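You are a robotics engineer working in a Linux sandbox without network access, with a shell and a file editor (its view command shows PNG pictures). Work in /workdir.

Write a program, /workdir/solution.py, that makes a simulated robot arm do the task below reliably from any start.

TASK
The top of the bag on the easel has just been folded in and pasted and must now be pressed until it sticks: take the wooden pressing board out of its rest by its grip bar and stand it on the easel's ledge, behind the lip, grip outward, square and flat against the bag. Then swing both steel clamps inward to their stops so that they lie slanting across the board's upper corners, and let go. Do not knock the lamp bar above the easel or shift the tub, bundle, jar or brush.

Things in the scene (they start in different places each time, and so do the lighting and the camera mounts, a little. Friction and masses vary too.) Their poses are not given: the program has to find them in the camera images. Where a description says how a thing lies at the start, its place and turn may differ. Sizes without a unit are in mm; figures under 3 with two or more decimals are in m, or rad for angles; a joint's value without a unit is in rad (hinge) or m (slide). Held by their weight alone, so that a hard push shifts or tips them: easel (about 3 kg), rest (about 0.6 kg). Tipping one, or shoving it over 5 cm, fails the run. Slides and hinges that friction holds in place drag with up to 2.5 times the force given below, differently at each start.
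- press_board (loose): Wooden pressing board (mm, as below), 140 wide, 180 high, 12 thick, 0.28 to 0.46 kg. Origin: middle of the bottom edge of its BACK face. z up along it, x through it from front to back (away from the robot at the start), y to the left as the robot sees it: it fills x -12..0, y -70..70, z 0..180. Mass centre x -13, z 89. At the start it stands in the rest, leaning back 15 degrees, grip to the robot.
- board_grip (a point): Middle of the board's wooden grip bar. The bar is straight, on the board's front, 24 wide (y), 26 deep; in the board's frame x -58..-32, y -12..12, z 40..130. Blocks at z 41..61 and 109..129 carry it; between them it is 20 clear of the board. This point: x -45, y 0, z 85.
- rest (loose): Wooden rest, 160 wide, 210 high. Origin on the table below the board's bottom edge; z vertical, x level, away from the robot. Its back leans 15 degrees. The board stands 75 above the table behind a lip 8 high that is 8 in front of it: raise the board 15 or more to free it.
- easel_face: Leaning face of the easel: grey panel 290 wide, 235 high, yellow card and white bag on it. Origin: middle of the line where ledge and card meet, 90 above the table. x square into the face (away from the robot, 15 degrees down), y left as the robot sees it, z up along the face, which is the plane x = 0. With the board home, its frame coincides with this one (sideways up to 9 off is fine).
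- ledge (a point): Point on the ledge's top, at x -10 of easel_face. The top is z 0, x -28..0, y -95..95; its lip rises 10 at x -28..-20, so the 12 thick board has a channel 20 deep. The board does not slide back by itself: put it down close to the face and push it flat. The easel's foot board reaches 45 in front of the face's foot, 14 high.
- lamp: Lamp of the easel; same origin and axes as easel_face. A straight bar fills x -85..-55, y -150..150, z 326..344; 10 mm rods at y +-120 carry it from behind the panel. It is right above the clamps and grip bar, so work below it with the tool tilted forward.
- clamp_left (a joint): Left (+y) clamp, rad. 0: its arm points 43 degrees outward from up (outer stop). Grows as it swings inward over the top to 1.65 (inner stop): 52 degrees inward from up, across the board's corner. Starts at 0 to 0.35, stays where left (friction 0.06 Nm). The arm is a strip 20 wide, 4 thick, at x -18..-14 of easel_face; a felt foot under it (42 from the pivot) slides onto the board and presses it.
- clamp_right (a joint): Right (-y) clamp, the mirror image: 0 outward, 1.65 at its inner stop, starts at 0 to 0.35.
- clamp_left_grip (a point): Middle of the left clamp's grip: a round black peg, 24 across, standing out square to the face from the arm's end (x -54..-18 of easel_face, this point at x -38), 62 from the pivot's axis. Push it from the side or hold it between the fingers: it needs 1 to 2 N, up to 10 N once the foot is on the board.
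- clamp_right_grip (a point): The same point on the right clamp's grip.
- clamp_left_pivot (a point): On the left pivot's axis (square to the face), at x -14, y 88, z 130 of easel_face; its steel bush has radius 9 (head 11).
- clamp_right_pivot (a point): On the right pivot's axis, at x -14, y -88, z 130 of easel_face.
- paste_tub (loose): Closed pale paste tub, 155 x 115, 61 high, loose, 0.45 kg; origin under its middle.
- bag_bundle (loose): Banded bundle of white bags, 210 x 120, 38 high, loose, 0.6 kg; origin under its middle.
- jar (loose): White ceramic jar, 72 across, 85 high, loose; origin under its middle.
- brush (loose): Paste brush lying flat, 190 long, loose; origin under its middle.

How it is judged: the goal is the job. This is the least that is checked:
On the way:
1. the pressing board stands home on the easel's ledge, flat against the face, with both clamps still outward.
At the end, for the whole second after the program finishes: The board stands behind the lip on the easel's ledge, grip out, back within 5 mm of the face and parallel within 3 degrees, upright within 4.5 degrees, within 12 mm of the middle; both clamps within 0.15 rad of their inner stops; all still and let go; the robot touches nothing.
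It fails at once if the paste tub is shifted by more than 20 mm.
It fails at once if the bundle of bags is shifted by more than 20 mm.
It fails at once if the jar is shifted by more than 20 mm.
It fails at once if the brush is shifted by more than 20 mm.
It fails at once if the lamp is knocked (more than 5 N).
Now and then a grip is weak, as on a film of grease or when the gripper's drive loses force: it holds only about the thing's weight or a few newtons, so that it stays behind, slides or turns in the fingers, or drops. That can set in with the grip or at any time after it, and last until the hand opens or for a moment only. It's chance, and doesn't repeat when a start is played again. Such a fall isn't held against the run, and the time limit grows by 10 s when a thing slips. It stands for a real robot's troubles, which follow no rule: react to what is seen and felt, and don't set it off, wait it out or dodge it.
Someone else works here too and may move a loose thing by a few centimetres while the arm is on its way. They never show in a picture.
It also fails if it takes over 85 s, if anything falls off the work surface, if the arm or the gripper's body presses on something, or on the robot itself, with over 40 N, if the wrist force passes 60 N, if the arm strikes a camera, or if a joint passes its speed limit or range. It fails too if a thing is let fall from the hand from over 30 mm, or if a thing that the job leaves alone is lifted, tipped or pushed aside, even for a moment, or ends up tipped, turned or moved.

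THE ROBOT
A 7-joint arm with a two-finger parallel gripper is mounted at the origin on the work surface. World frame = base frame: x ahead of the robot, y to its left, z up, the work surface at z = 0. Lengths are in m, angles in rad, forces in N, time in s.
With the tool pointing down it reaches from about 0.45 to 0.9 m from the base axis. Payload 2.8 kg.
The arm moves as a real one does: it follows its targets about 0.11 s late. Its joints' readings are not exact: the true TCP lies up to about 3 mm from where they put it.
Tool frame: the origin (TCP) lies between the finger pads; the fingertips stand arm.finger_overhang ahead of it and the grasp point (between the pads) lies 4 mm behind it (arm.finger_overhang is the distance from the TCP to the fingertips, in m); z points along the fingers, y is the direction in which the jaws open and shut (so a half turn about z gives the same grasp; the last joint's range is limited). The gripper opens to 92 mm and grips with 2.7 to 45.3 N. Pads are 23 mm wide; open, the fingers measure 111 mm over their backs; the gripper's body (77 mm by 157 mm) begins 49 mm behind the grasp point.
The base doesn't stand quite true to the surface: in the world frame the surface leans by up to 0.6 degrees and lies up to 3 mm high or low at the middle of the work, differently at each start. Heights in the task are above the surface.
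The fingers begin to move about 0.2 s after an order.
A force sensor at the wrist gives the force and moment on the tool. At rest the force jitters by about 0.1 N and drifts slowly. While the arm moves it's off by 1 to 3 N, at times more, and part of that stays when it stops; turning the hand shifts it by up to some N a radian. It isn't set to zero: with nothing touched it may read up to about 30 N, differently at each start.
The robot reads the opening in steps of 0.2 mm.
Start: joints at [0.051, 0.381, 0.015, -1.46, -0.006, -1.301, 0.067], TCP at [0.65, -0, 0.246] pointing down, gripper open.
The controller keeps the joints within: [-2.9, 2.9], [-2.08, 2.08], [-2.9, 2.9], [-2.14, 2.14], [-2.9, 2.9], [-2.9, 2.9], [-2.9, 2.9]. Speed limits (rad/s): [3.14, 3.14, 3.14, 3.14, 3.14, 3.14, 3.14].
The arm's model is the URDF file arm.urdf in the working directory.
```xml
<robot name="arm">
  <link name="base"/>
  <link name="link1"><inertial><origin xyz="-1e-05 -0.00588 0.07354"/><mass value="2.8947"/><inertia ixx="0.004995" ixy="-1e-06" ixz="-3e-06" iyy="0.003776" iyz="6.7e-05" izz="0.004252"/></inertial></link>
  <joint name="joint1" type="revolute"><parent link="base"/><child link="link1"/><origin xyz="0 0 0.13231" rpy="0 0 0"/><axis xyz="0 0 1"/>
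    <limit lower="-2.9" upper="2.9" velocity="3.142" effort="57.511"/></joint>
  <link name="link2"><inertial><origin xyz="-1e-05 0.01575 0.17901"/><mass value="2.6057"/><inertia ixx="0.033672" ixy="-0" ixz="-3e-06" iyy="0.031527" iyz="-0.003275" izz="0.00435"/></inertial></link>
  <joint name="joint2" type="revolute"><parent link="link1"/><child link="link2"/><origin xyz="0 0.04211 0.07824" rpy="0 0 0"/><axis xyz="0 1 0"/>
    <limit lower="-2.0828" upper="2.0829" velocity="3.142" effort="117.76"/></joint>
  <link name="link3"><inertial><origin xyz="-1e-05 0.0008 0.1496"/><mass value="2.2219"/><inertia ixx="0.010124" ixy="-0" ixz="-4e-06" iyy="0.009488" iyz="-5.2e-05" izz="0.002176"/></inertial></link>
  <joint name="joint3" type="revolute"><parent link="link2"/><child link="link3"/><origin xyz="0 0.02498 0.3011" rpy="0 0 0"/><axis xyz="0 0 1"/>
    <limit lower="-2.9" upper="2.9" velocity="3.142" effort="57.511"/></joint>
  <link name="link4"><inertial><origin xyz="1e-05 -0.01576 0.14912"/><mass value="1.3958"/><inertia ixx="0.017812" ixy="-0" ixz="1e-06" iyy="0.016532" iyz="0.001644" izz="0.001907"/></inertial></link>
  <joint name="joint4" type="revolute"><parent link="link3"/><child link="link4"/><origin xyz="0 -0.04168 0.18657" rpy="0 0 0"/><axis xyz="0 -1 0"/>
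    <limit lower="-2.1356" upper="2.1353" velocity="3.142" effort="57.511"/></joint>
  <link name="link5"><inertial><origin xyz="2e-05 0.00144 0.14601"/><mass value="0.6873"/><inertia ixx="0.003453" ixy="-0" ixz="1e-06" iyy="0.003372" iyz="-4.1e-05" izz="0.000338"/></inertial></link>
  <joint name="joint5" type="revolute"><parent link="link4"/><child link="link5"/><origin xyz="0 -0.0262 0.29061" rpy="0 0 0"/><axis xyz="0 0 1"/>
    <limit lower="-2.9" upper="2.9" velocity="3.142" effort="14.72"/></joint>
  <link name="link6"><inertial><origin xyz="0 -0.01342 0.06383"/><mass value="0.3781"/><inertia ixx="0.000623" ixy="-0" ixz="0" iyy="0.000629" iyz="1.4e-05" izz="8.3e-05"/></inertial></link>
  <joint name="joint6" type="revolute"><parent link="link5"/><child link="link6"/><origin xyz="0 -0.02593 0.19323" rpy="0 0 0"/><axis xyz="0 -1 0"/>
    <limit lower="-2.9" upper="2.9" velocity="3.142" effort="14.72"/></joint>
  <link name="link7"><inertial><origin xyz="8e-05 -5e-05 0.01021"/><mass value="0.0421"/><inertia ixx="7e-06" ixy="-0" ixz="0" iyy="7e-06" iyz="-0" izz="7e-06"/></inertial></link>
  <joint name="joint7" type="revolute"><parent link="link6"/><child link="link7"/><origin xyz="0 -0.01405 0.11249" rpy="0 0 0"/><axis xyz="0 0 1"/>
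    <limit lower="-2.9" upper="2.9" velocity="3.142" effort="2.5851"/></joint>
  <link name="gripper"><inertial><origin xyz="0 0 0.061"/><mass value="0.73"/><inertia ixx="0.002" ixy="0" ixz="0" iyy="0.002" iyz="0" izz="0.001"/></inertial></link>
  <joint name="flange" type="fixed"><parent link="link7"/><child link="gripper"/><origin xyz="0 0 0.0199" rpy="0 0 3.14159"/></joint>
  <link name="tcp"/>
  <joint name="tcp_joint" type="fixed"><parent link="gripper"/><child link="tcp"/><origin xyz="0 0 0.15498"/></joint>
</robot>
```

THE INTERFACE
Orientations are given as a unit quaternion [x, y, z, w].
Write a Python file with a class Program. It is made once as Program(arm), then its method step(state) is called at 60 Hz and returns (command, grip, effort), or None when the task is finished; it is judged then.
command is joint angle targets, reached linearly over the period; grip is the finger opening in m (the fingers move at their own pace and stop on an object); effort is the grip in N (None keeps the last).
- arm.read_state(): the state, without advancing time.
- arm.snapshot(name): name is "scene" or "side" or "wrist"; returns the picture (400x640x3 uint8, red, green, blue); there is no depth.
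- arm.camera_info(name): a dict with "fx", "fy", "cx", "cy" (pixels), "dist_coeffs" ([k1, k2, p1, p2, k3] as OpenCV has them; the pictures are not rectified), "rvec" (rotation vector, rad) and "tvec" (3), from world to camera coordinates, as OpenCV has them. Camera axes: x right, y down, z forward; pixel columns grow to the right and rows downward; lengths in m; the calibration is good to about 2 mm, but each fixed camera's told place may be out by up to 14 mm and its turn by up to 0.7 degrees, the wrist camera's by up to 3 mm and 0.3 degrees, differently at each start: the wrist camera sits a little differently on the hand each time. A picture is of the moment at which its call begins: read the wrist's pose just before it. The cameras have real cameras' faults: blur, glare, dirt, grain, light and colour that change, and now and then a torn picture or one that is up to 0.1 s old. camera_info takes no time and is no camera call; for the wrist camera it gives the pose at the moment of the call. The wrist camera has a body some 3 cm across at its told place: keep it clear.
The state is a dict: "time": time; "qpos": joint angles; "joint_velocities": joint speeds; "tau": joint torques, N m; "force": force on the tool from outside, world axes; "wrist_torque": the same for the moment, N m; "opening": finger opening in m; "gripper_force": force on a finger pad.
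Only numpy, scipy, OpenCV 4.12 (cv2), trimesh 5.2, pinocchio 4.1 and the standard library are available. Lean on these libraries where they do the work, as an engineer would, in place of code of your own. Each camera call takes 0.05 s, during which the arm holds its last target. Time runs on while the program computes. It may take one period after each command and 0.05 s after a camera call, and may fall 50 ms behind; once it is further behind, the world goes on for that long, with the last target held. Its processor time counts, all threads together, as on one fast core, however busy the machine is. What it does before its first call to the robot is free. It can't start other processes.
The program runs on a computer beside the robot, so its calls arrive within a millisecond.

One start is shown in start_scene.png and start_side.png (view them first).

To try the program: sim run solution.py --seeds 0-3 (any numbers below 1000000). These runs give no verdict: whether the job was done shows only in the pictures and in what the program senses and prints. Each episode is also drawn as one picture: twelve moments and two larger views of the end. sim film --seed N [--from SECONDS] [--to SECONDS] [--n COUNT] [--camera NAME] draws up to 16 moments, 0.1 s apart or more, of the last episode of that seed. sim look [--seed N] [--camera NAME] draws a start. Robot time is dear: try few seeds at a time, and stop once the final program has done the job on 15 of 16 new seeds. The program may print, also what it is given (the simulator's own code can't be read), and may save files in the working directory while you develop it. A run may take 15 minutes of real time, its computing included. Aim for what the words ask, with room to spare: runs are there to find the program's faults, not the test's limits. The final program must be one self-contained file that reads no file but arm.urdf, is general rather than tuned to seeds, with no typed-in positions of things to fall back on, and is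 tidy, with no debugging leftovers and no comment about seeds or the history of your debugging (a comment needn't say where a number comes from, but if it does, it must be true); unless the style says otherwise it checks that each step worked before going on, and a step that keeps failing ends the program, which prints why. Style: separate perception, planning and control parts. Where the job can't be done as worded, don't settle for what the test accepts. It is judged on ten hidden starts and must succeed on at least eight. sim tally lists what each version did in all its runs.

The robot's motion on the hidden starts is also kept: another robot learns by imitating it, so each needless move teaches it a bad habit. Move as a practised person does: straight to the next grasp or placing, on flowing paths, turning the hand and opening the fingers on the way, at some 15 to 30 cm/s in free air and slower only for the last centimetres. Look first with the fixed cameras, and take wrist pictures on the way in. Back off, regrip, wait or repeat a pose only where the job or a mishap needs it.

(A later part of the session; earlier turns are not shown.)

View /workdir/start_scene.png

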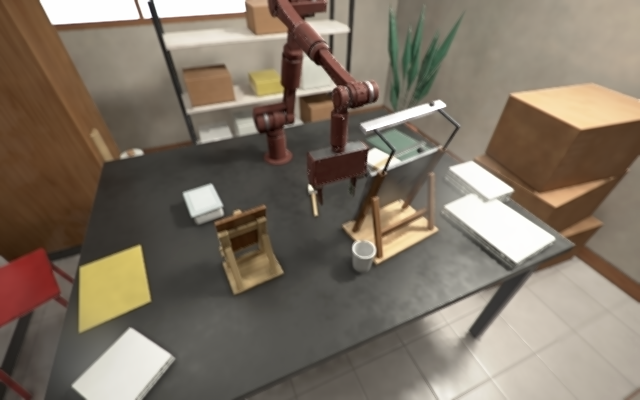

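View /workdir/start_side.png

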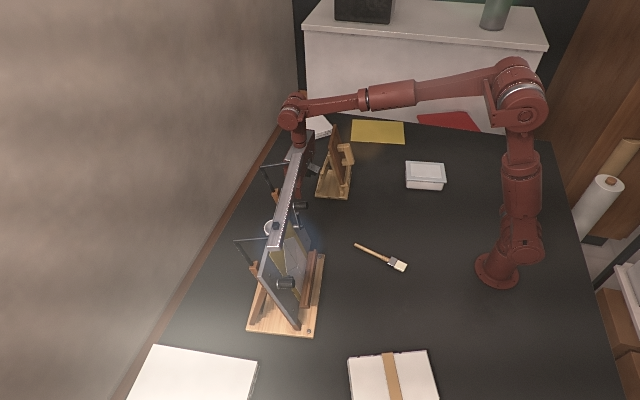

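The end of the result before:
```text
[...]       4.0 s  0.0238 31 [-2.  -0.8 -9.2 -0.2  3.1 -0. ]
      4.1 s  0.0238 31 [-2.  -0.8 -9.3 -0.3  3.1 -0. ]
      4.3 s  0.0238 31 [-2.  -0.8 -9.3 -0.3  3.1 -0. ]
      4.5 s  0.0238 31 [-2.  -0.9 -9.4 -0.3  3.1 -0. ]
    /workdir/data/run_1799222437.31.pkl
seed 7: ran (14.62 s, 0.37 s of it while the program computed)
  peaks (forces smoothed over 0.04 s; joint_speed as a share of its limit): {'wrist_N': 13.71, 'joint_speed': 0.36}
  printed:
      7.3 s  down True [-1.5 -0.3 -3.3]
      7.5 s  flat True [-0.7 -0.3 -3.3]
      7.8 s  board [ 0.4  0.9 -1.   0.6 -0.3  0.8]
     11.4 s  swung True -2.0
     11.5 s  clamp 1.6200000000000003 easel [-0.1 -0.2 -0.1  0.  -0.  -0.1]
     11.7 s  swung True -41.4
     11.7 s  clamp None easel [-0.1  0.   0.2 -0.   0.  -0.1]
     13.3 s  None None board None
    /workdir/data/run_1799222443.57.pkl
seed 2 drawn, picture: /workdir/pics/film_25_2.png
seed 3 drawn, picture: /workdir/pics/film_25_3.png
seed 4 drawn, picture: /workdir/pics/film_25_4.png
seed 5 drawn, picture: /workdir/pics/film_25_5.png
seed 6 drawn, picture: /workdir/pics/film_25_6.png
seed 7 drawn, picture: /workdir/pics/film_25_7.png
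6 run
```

```bash
cd /workdir; python3 dev/ana.py 2425.62
```

View /workdir/pics/a.png

View /workdir/pics/b.png

```text
 2  0.50 v0.00 near_easel      [ 569.7 -236.3   -0.6    0.     0.1   10.2] 0.45 179 [0.6 1.  1.9 0.3 0.3 0.3]
 3  1.33 v0.24 near_rest       [618.6 216.    1.   -0.    0.1   0.9] 0.71 194 [0.5 0.7 1.3 0.3 0.1 0.3]
 3  1.33 v0.24 standing_board  [619.3 219.2   0.1  -0.1  -0.    0.6] 0.74  92 [1.1 1.6 1.9 0.4 0.3 0.4]
 4  1.70 v0.23 near_rest       [622.1 234.1  -5.8  -0.2  -0.4   0.9] 0.71 165 [0.6 1.  1.  0.3 0.2 0.3]
 4  1.70 v0.23 standing_board  [624.  234.7  -7.8  -0.4  -0.7   1.1] 0.82 112 [1.1 1.2 1.  0.3 0.3 0.3]
 5  2.08 v0.16 near_rest       [623.7 225.2  -4.9  -0.4  -0.2   1.1] 0.82 165 [0.5 0.7 0.5 0.2 0.1 0.2]
 5  2.08 v0.16 standing_board  [623.1 225.3  -5.   -0.4   0.    0.9] 0.94 147 [0.8 0.8 0.4 0.3 0.2 0.2]
 6  2.40 v0.08 near_rest       [621.4 221.1  -1.   -0.4   0.2   0.9] 0.87 166 [0.4 0.7 0.4 0.2 0.1 0.2]
 6  2.40 v0.08 standing_board  [621.3 221.4  -1.1  -0.4   0.3   0.7] 0.89 155 [0.8 0.8 0.3 0.2 0.2 0.2]
 7  3.28 v0.00 gripped_board   [ 0.5 -0.2 -0.4 -0.2  0.1 -0.3] 0.92 155 [0.2 0.3 0.2 0.2 0.2 0.2]
 7  3.28 v0.00 near_easel      [ 555.8 -230.     0.     0.    -0.     9.6] 0.00   0 [14.  14.   3.   0.3  0.3  3. ]
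 8  3.60 v0.13 gripped_board   [ 0.5 -0.2 -0.5 -0.3  0.2 -0.3] 0.93 155 [0.2 0.3 0.2 0.2 0.2 0.2]
 9  4.43 v0.26 gripped_board   [ 0.6 -0.1 -0.5 -0.3  0.2 -0.3] 0.95 150 [0.2 0.3 0.2 0.2 0.2 0.2]
 9  4.43 v0.26 near_easel      [ 570.2 -239.4   -0.1    0.    -0.1   10.7] 0.72  60 [1.7 1.8 2.5 0.3 0.3 0.7]
10  5.25 v0.26 gripped_board   [ 0.6 -0.1 -0.5 -0.2  0.2 -0.2] 0.94 148 [0.2 0.3 0.2 0.2 0.2 0.2]
10  5.25 v0.26 near_easel      [ 566.2 -244.9   -0.5    0.    -0.2   10.6] 0.95  96 [0.5 1.8 2.4 0.3 0.3 0.4]
11  6.15 v0.17 gripped_board   [ 0.1 -0.7  0.1 -0.2  0.4 -0.1] 0.85 149 [0.2 0.3 0.2 0.2 0.2 0.2]
11  6.15 v0.17 near_easel      [ 565.2 -233.3    0.8   -0.    -0.2   10.5] 0.63  46 [0.9 1.3 1.3 0.3 0.3 0.4]
12  6.53 v0.06 gripped_board   [ 0.6 -0.1 -0.3 -0.4  0.4 -0.2] 0.88 114 [0.3 0.3 0.3 0.2 0.2 0.2]
13  8.05 v0.01 near_easel      [ 564.7 -233.4    1.3   -0.2   -0.3   10.2] 0.81  94 [0.6 0.7 1.5 0.2 0.3 0.2]
13  8.05 v0.01 gripped_board   [ 542.6 -238.3  187.6   -0.4   13.7   10.4] 0.55 136 [0.2 0.3 0.5 0.3 0.4 0.2]
14 11.40 v0.01 near_easel      [ 563.6 -231.5   -3.3   -0.3   -0.1    9.7] 0.64  82 [1.3 1.  0.5 0.2 0.3 0.3]
15 14.78 v0.02 near_easel      [ 566.7 -226.3   -0.1   -0.3   -0.1   10.2] 0.21 130 [1.4 1.1 0.7 0.3 0.3 0.4]
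15 14.78 v0.02 near_easel      [ 589.9 -236.2   -3.7   -0.1   -0.2    8. ] 0.24 136 [1.5 1.2 0.9 0.3 0.3 0.5]
16 16.08 v0.01 near_easel      [ 563.4 -231.7   -2.    -0.2   -0.2   11. ] 0.17 171 [0.9 1.6 2.7 0.3 0.3 0.5]
16 16.08 v0.01 near_easel      [ 598.1 -242.4   -2.7   -0.2   -0.2   12.7] 0.32 154 [0.9 1.4 1.8 0.3 0.3 0.7]
16 16.08 v0.01 gripped_board   [ 545.2 -244.8  188.4    0.3   14.6    9.5] 0.16  72 [2.5 1.3 1.9 1.1 1.9 1.1]
```

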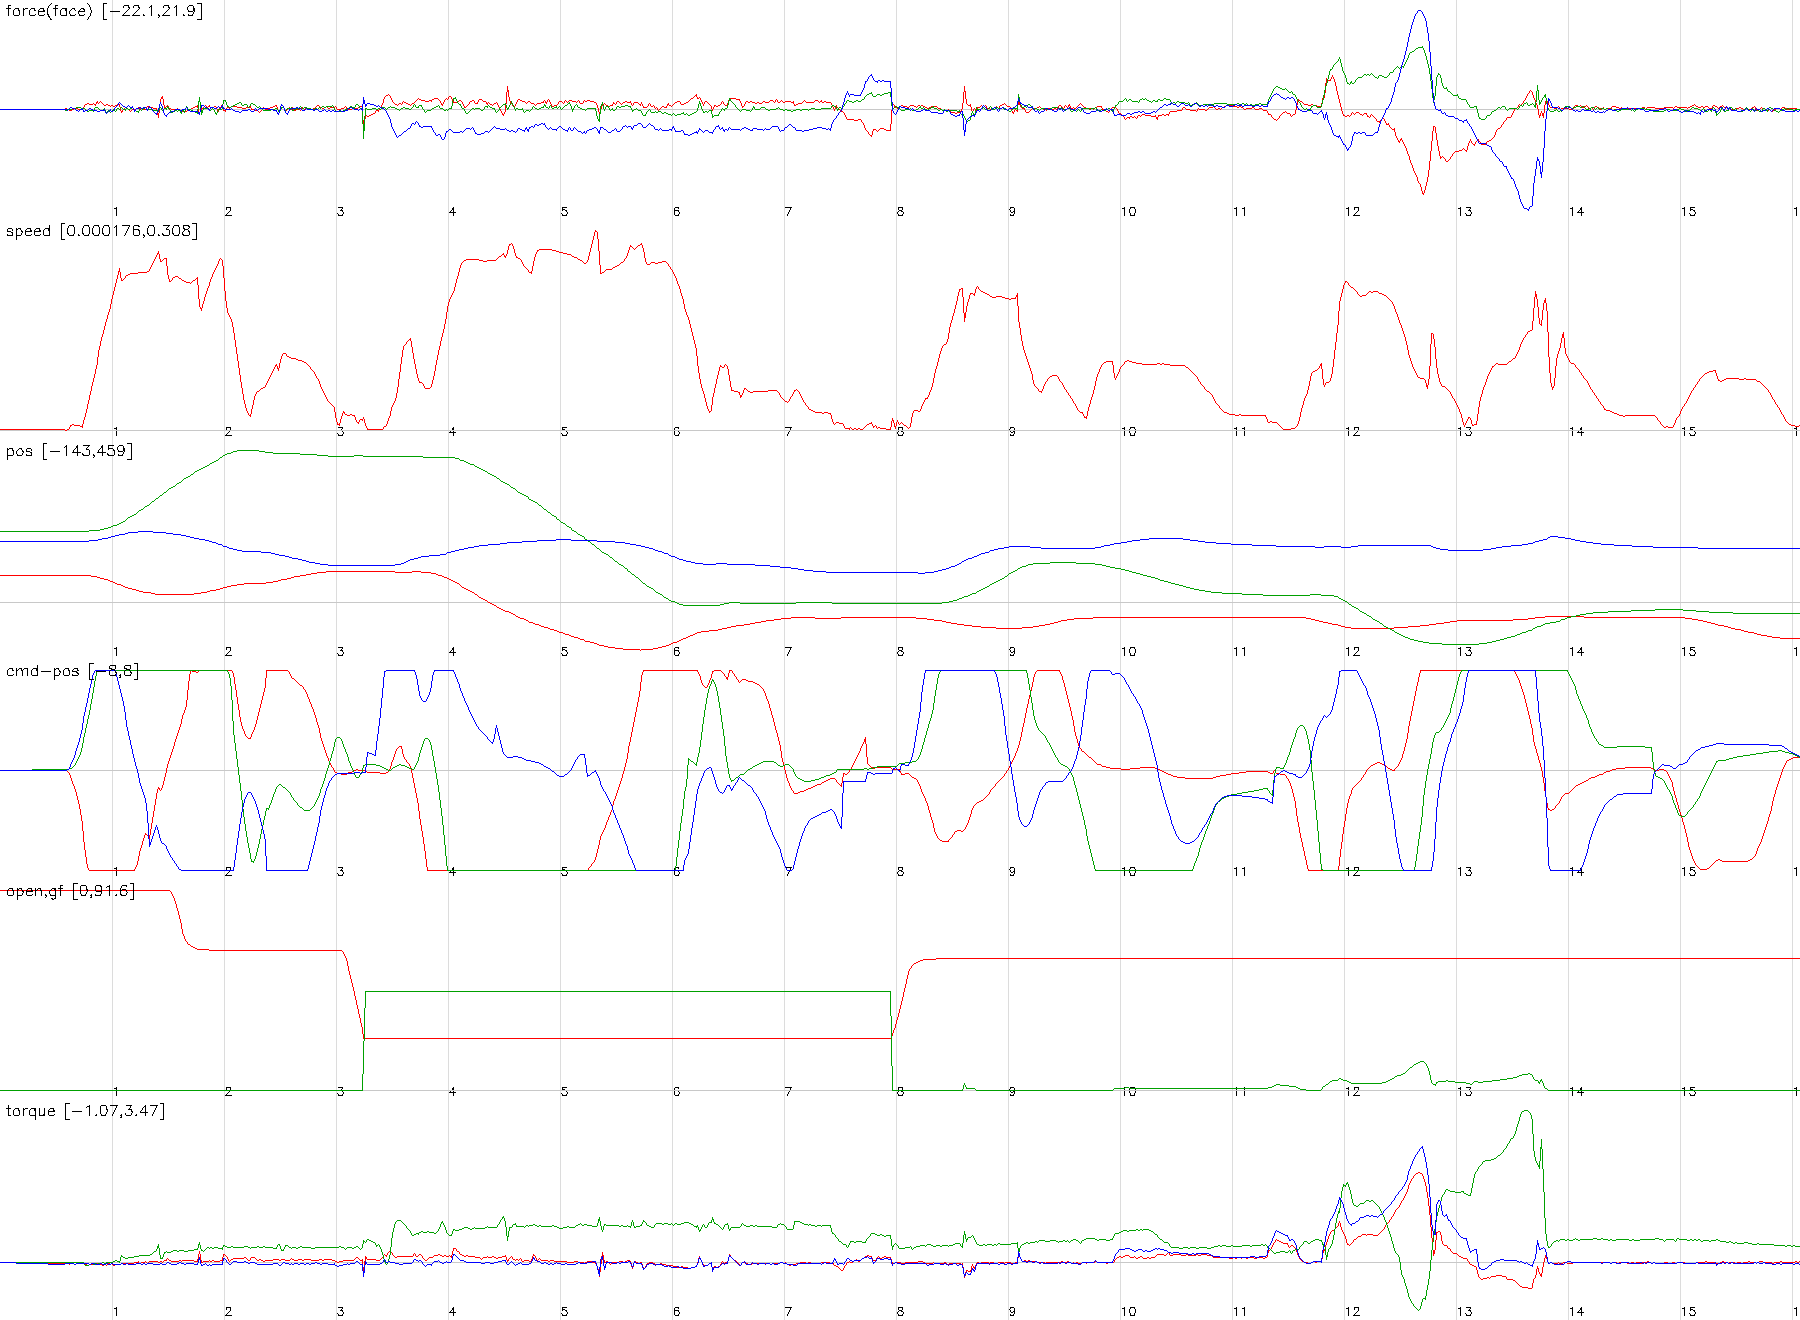

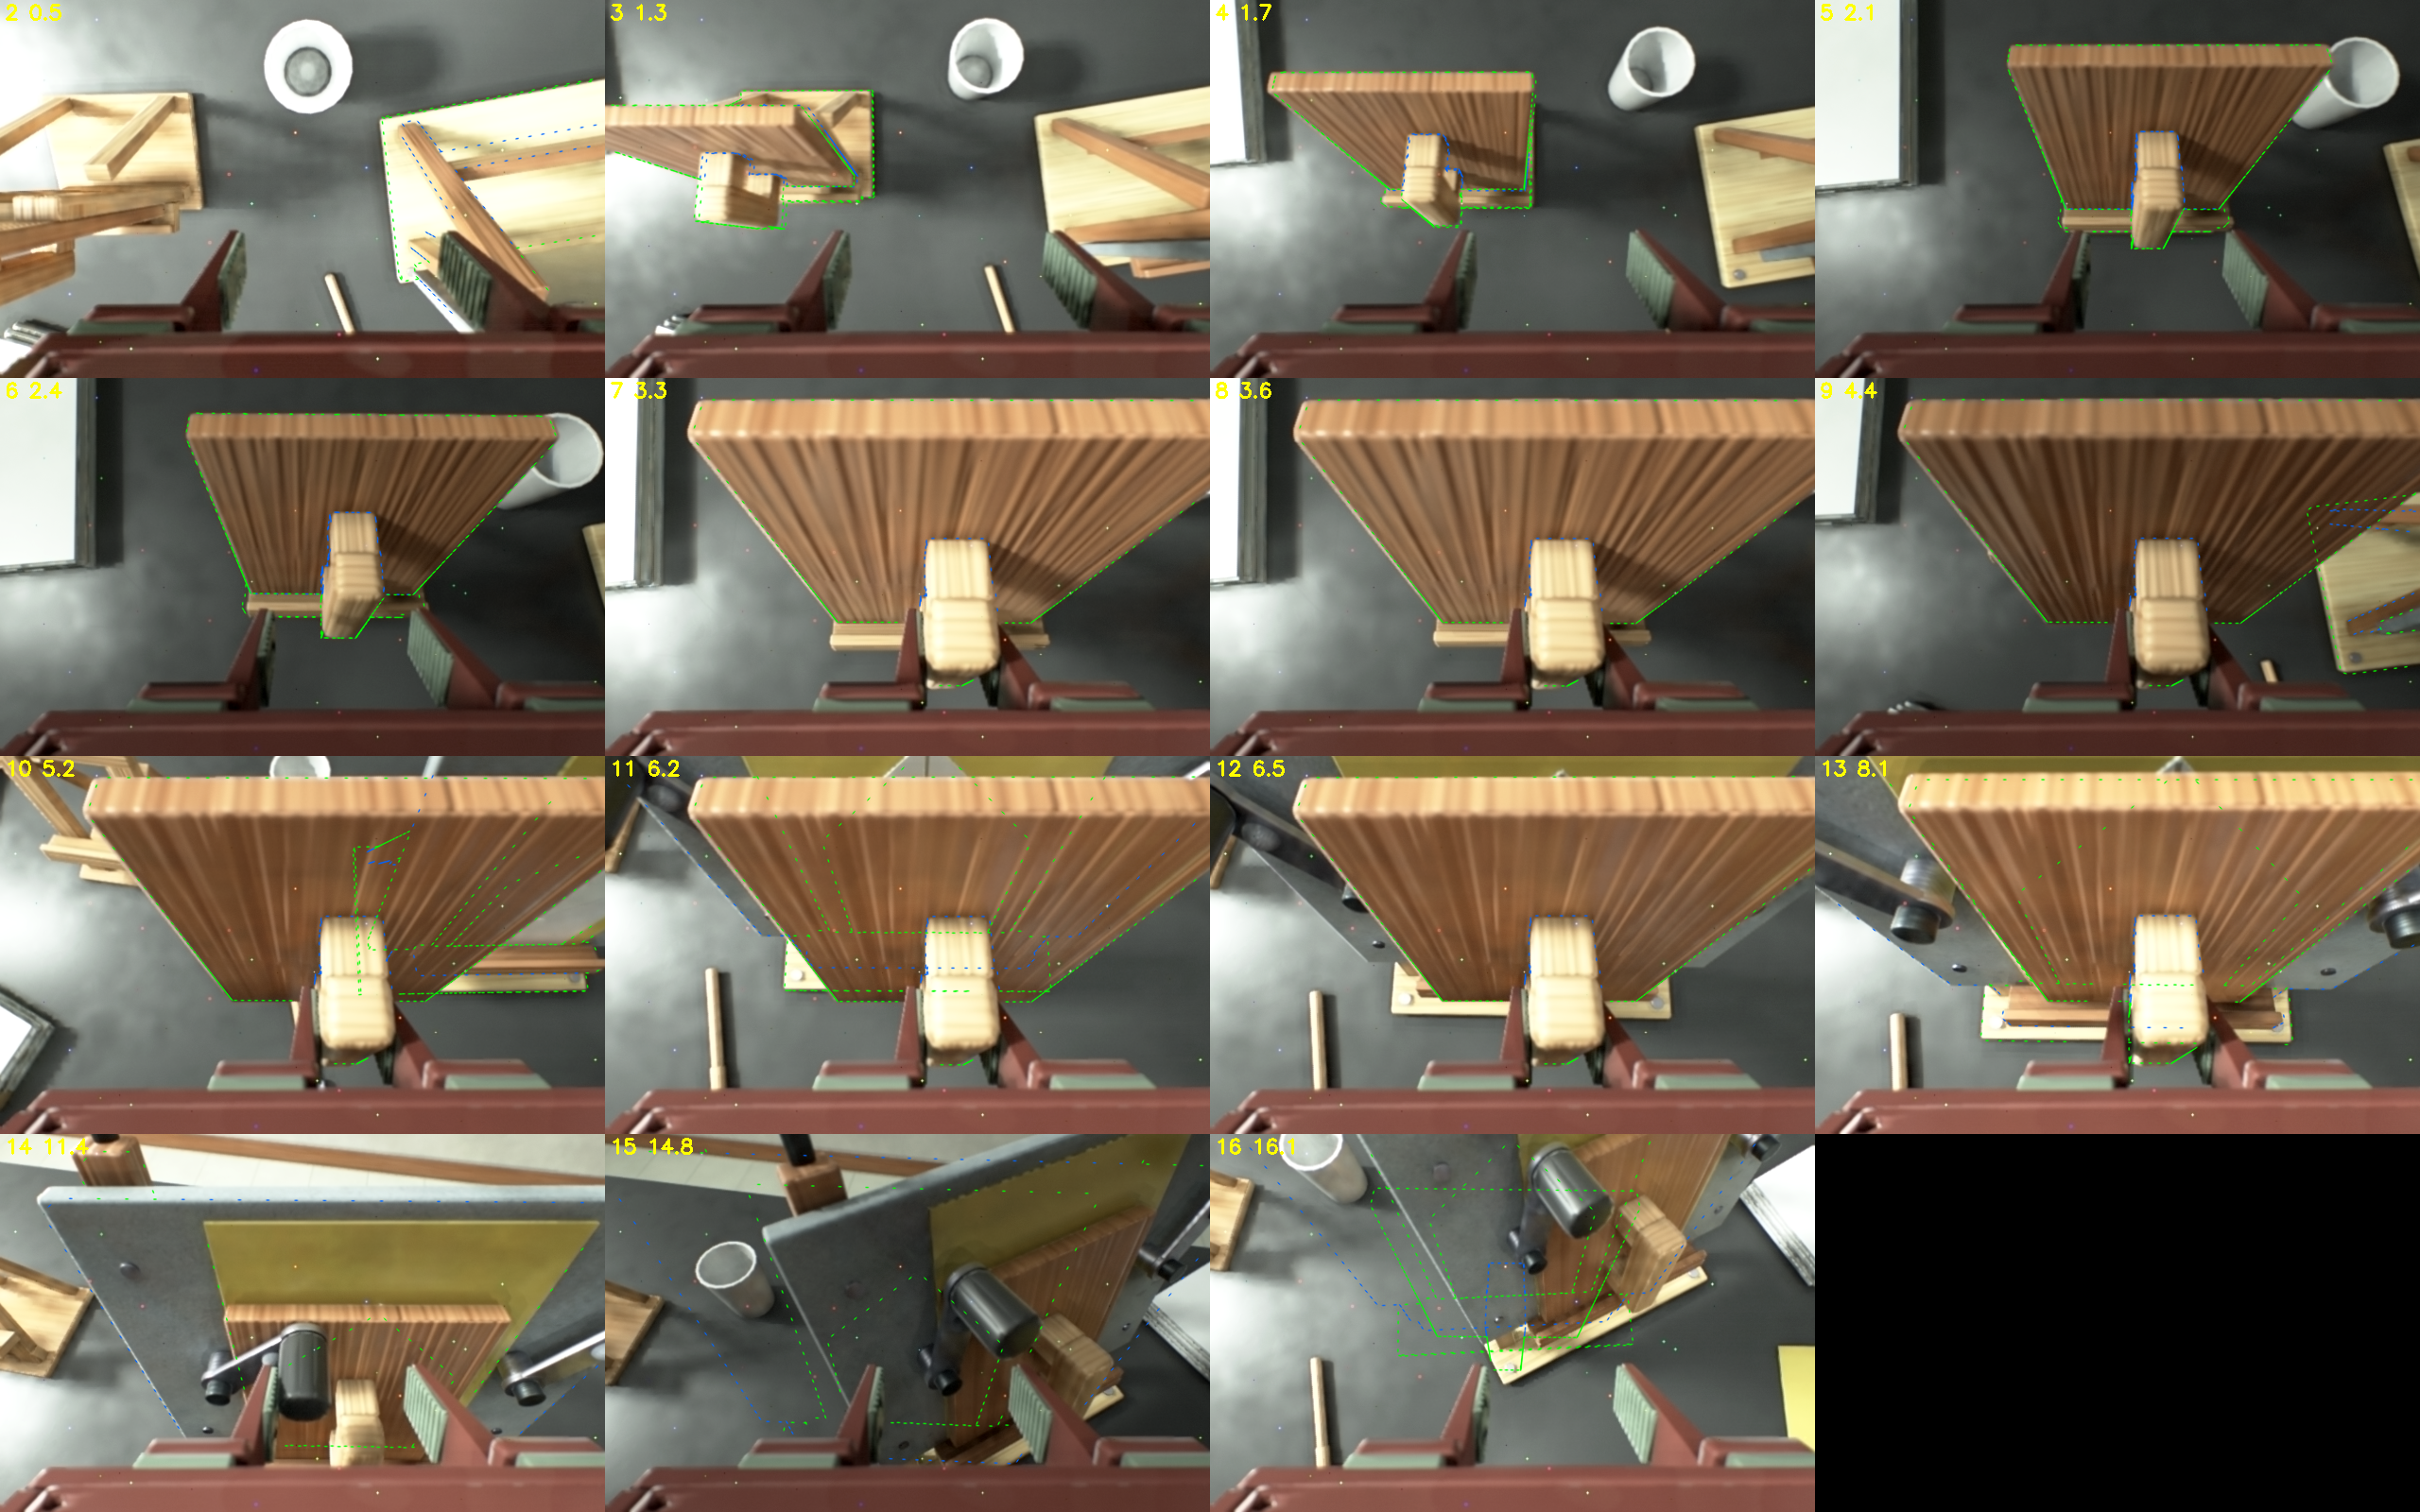

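```bash
cd /workdir; python3 dev/ana.py 2425.08 0 8| grep -v near_rest; cp pics/a.png pics/c.png;  python3 dev/ana.py 2425.82 0 8| grep -v near_rest; sim film --seed 2 --from 5.2 --to 6.7 --n 16 --camera side
```

View /workdir/pics/a.png

View /workdir/pics/b.png

```text
 2  0.47 v0.00 near_easel      [ 596.3 -230.4   -1.9   -0.1    0.     1.8] 0.57 175 [0.6 0.9 2.  0.3 0.2 0.4]
 3  1.13 v0.23 standing_board  [598.1 129.2  -0.1   0.1  -0.4  -9.6] 0.79  83 [2.1 1.8 1.5 0.4 0.5 0.3]
 4  1.50 v0.25 standing_board  [599.6 131.5  -2.4   0.1  -0.4  -9.1] 0.89  99 [1.3 1.1 1.  0.3 0.3 0.3]
 5  1.82 v0.18 standing_board  [600.9 131.3  -1.8   0.1  -0.6  -9.2] 0.87 144 [0.9 0.8 0.5 0.3 0.2 0.3]
 6  2.75 v0.00 gripped_board   [ 0.3 -0.5  0.7  0.2 -0.2  0.2] 0.85 151 [0.2 0.3 0.2 0.2 0.2 0.2]
 6  2.75 v0.00 near_easel      [ 602.9 -236.3   -1.8   -0.1    0.     0.9] 0.92  23 [3.2 2.2 2.8 0.3 0.3 1.4]
 7  3.07 v0.13 gripped_board   [ 0.3 -0.7  0.7  0.3 -0.3  0.3] 0.85 150 [0.2 0.3 0.2 0.2 0.2 0.2]
 8  3.72 v0.26 gripped_board   [ 0.7 -0.1  0.2  0.1  0.1  0.2] 0.89 153 [0.2 0.4 0.2 0.2 0.2 0.2]
 8  3.72 v0.26 near_easel      [ 604.4 -233.8   -2.2   -0.1   -0.     1.9] 0.74  61 [0.8 2.6 2.8 0.3 0.3 0.5]
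 9  4.35 v0.26 gripped_board   [ 1.8 -0.4 -0.5 -0.3 -0.  -0.2] 0.82 127 [0.2 0.4 0.3 0.2 0.2 0.2]
 9  4.35 v0.26 near_easel      [ 598.3 -226.8   -4.6   -0.1    0.     1.6] 0.59  82 [1.2 1.7 2.1 0.3 0.3 0.7]
10  4.98 v0.16 gripped_board   [ 1.5 -0.9 -1.4 -0.   0.1  0. ] 0.83 148 [0.2 0.3 0.2 0.2 0.2 0.2]
10  4.98 v0.16 near_easel      [ 606.8 -232.1   -3.5   -0.1    0.1    0.4] 0.59  33 [2.3 1.3 2.9 0.3 0.3 0.9]
11  5.35 v0.07 gripped_board   [ 1.4 -0.7 -0.3 -0.1 -0.1 -0.1] 0.83 131 [0.3 0.3 0.2 0.2 0.3 0.3]
12  6.63 v0.02 near_easel      [ 603.8 -241.5   -2.8   -0.     0.     1. ] 0.35  81 [0.8 1.2 2.2 0.3 0.3 0.4]
12  6.63 v0.02 near_easel      [ 615.3 -217.2   -3.9   -0.1    0.    11.1] 0.63  76 [1.  0.7 1.4 0.3 0.3 0.4]
12  6.63 v0.02 gripped_board   [ 585.7 -235.5  187.3   -3.3   13.7    0.6] 0.74 136 [0.3 0.3 0.3 0.3 0.3 0.2]
13 10.68 v0.00 near_easel      [ 605.7 -230.3    1.8   -0.2    0.     3.2] 0.38 101 [1.4 1.  0.5 0.3 0.3 0.4]
13 10.68 v0.00 near_easel      [ 628.7 -207.9   -1.8   -0.1   -0.1    3.6] 0.70 116 [1.2 0.8 0.3 0.2 0.3 0.3]
14 14.28 v0.00 near_easel      [ 629.8 -207.5   -0.5    0.    -0.2    3.6] 0.83 124 [0.8 0.5 0.3 0.1 0.2 0.2]
15 15.60 v0.01 near_easel      [ 632.4 -206.7    1.2   -0.1   -0.8    3.5] 0.89 169 [0.4 0.5 1.4 0.2 0.1 0.2]
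15 15.60 v0.01 gripped_board   [ 610.4 -212.8  186.5    0.2   15.7    3.6] 0.89  33 [1.5 0.5 1.6 0.7 1.3 0.7]
 2  0.46 v0.00 near_easel      [ 593.5 -233.2    0.1    0.2    0.3    7.6] 0.75 183 [0.3 0.9 1.9 0.3 0.3 0.2]
 3  1.11 v0.23 standing_board  [593.1 111.2   0.5   0.   -0.3  -9.1] 0.81  74 [2.3 1.7 2.3 0.4 0.5 0.3]
 4  1.49 v0.21 standing_board  [593.1 111.9  -2.2   0.1  -0.2  -8.9] 0.94  98 [1.2 1.1 0.9 0.3 0.3 0.3]
 5  1.81 v0.17 standing_board  [593.8 112.3  -2.3   0.1  -0.2  -9.2] 0.93 145 [0.9 0.8 0.5 0.3 0.2 0.2]
 6  2.73 v0.01 gripped_board   [ 0.1  0.  -0.6  0.   0.2 -0.1] 0.87 151 [0.2 0.4 0.2 0.2 0.2 0.2]
 6  2.73 v0.01 near_easel      [ 594.  -234.2    0.2    0.2    0.3    7.9] 0.79  30 [2.8 2.1 2.9 0.3 0.3 1.2]
 7  3.04 v0.13 gripped_board   [ 0.   0.  -0.7 -0.   0.3 -0.2] 0.88 151 [0.2 0.4 0.2 0.2 0.2 0.2]
 8  3.74 v0.25 gripped_board   [ 1.3 -0.3 -1.7 -0.3  0.3 -0.5] 0.86 156 [0.2 0.3 0.2 0.2 0.2 0.2]
 8  3.74 v0.25 near_easel      [ 589.6 -233.4    0.1    0.2    0.2    8. ] 0.45  59 [1.5 2.2 2.7 0.3 0.3 1. ]
 8  3.74 v0.25 near_easel      [ 586.6 -234.4   -0.2    0.2    0.2    5.5] 0.66  56 [1.6 2.2 2.8 0.3 0.3 1. ]
 9  4.41 v0.26 gripped_board   [ 0.6 -1.  -0.8 -0.1  0.2 -0.2] 0.79 128 [0.3 0.3 0.3 0.3 0.3 0.3]
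 9  4.41 v0.26 gripped_board   [ 1.1 -0.7 -0.7  0.1 -0.2 -0.3] 0.76 132 [0.3 0.4 0.3 0.2 0.2 0.3]
 9  4.41 v0.26 near_easel      [ 590.1 -237.8   -0.     0.3    0.1    7.7] 0.66  65 [1.2 1.7 2.3 0.3 0.3 0.7]
10  5.11 v0.18 gripped_board   [ 0.6 -1.2 -1.  -0.1  0.4 -0.2] 0.92 146 [0.2 0.3 0.2 0.2 0.2 0.2]
10  5.11 v0.18 near_easel      [ 588.9 -234.    -0.9    0.3   -0.1    7.5] 0.77  46 [0.9 1.  2.1 0.3 0.3 0.4]
11  5.47 v0.07 gripped_board   [ 1.  -0.7 -1.4 -0.2  0.4 -0.2] 0.83 123 [0.3 0.4 0.3 0.3 0.2 0.3]
12  7.28 v0.03 near_easel      [ 604.5 -242.2   -1.     0.3    0.2    7.6] 0.59  62 [0.6 0.5 1.2 0.2 0.3 0.2]
12  7.28 v0.03 gripped_board   [ 582.8 -237.2  186.6   -0.1   14.     7.7] 0.57  99 [0.3 0.5 1.  0.4 0.4 0.3]
13 11.32 v0.00 near_easel      [ 601.2 -242.5   -2.     0.4    0.2    7.9] 0.68 114 [1.4 0.8 0.4 0.2 0.3 0.4]
14 15.49 v0.00 near_easel      [ 601.3 -242.4   -3.     0.3    0.3    7.5] 0.77 149 [1.  0.7 0.4 0.2 0.2 0.3]
15 16.84 v0.01 near_easel      [ 601.6 -240.5   -0.5    0.3    0.     6.2] 0.74 171 [0.4 0.6 1.7 0.2 0.2 0.2]
15 16.84 v0.01 gripped_board   [ 580.4 -235.2  185.4   -0.    13.4    6. ] 0.84  80 [1.  0.4 1.  0.4 0.9 0.4]
picture: /workdir/pics/part_0_2.png
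```

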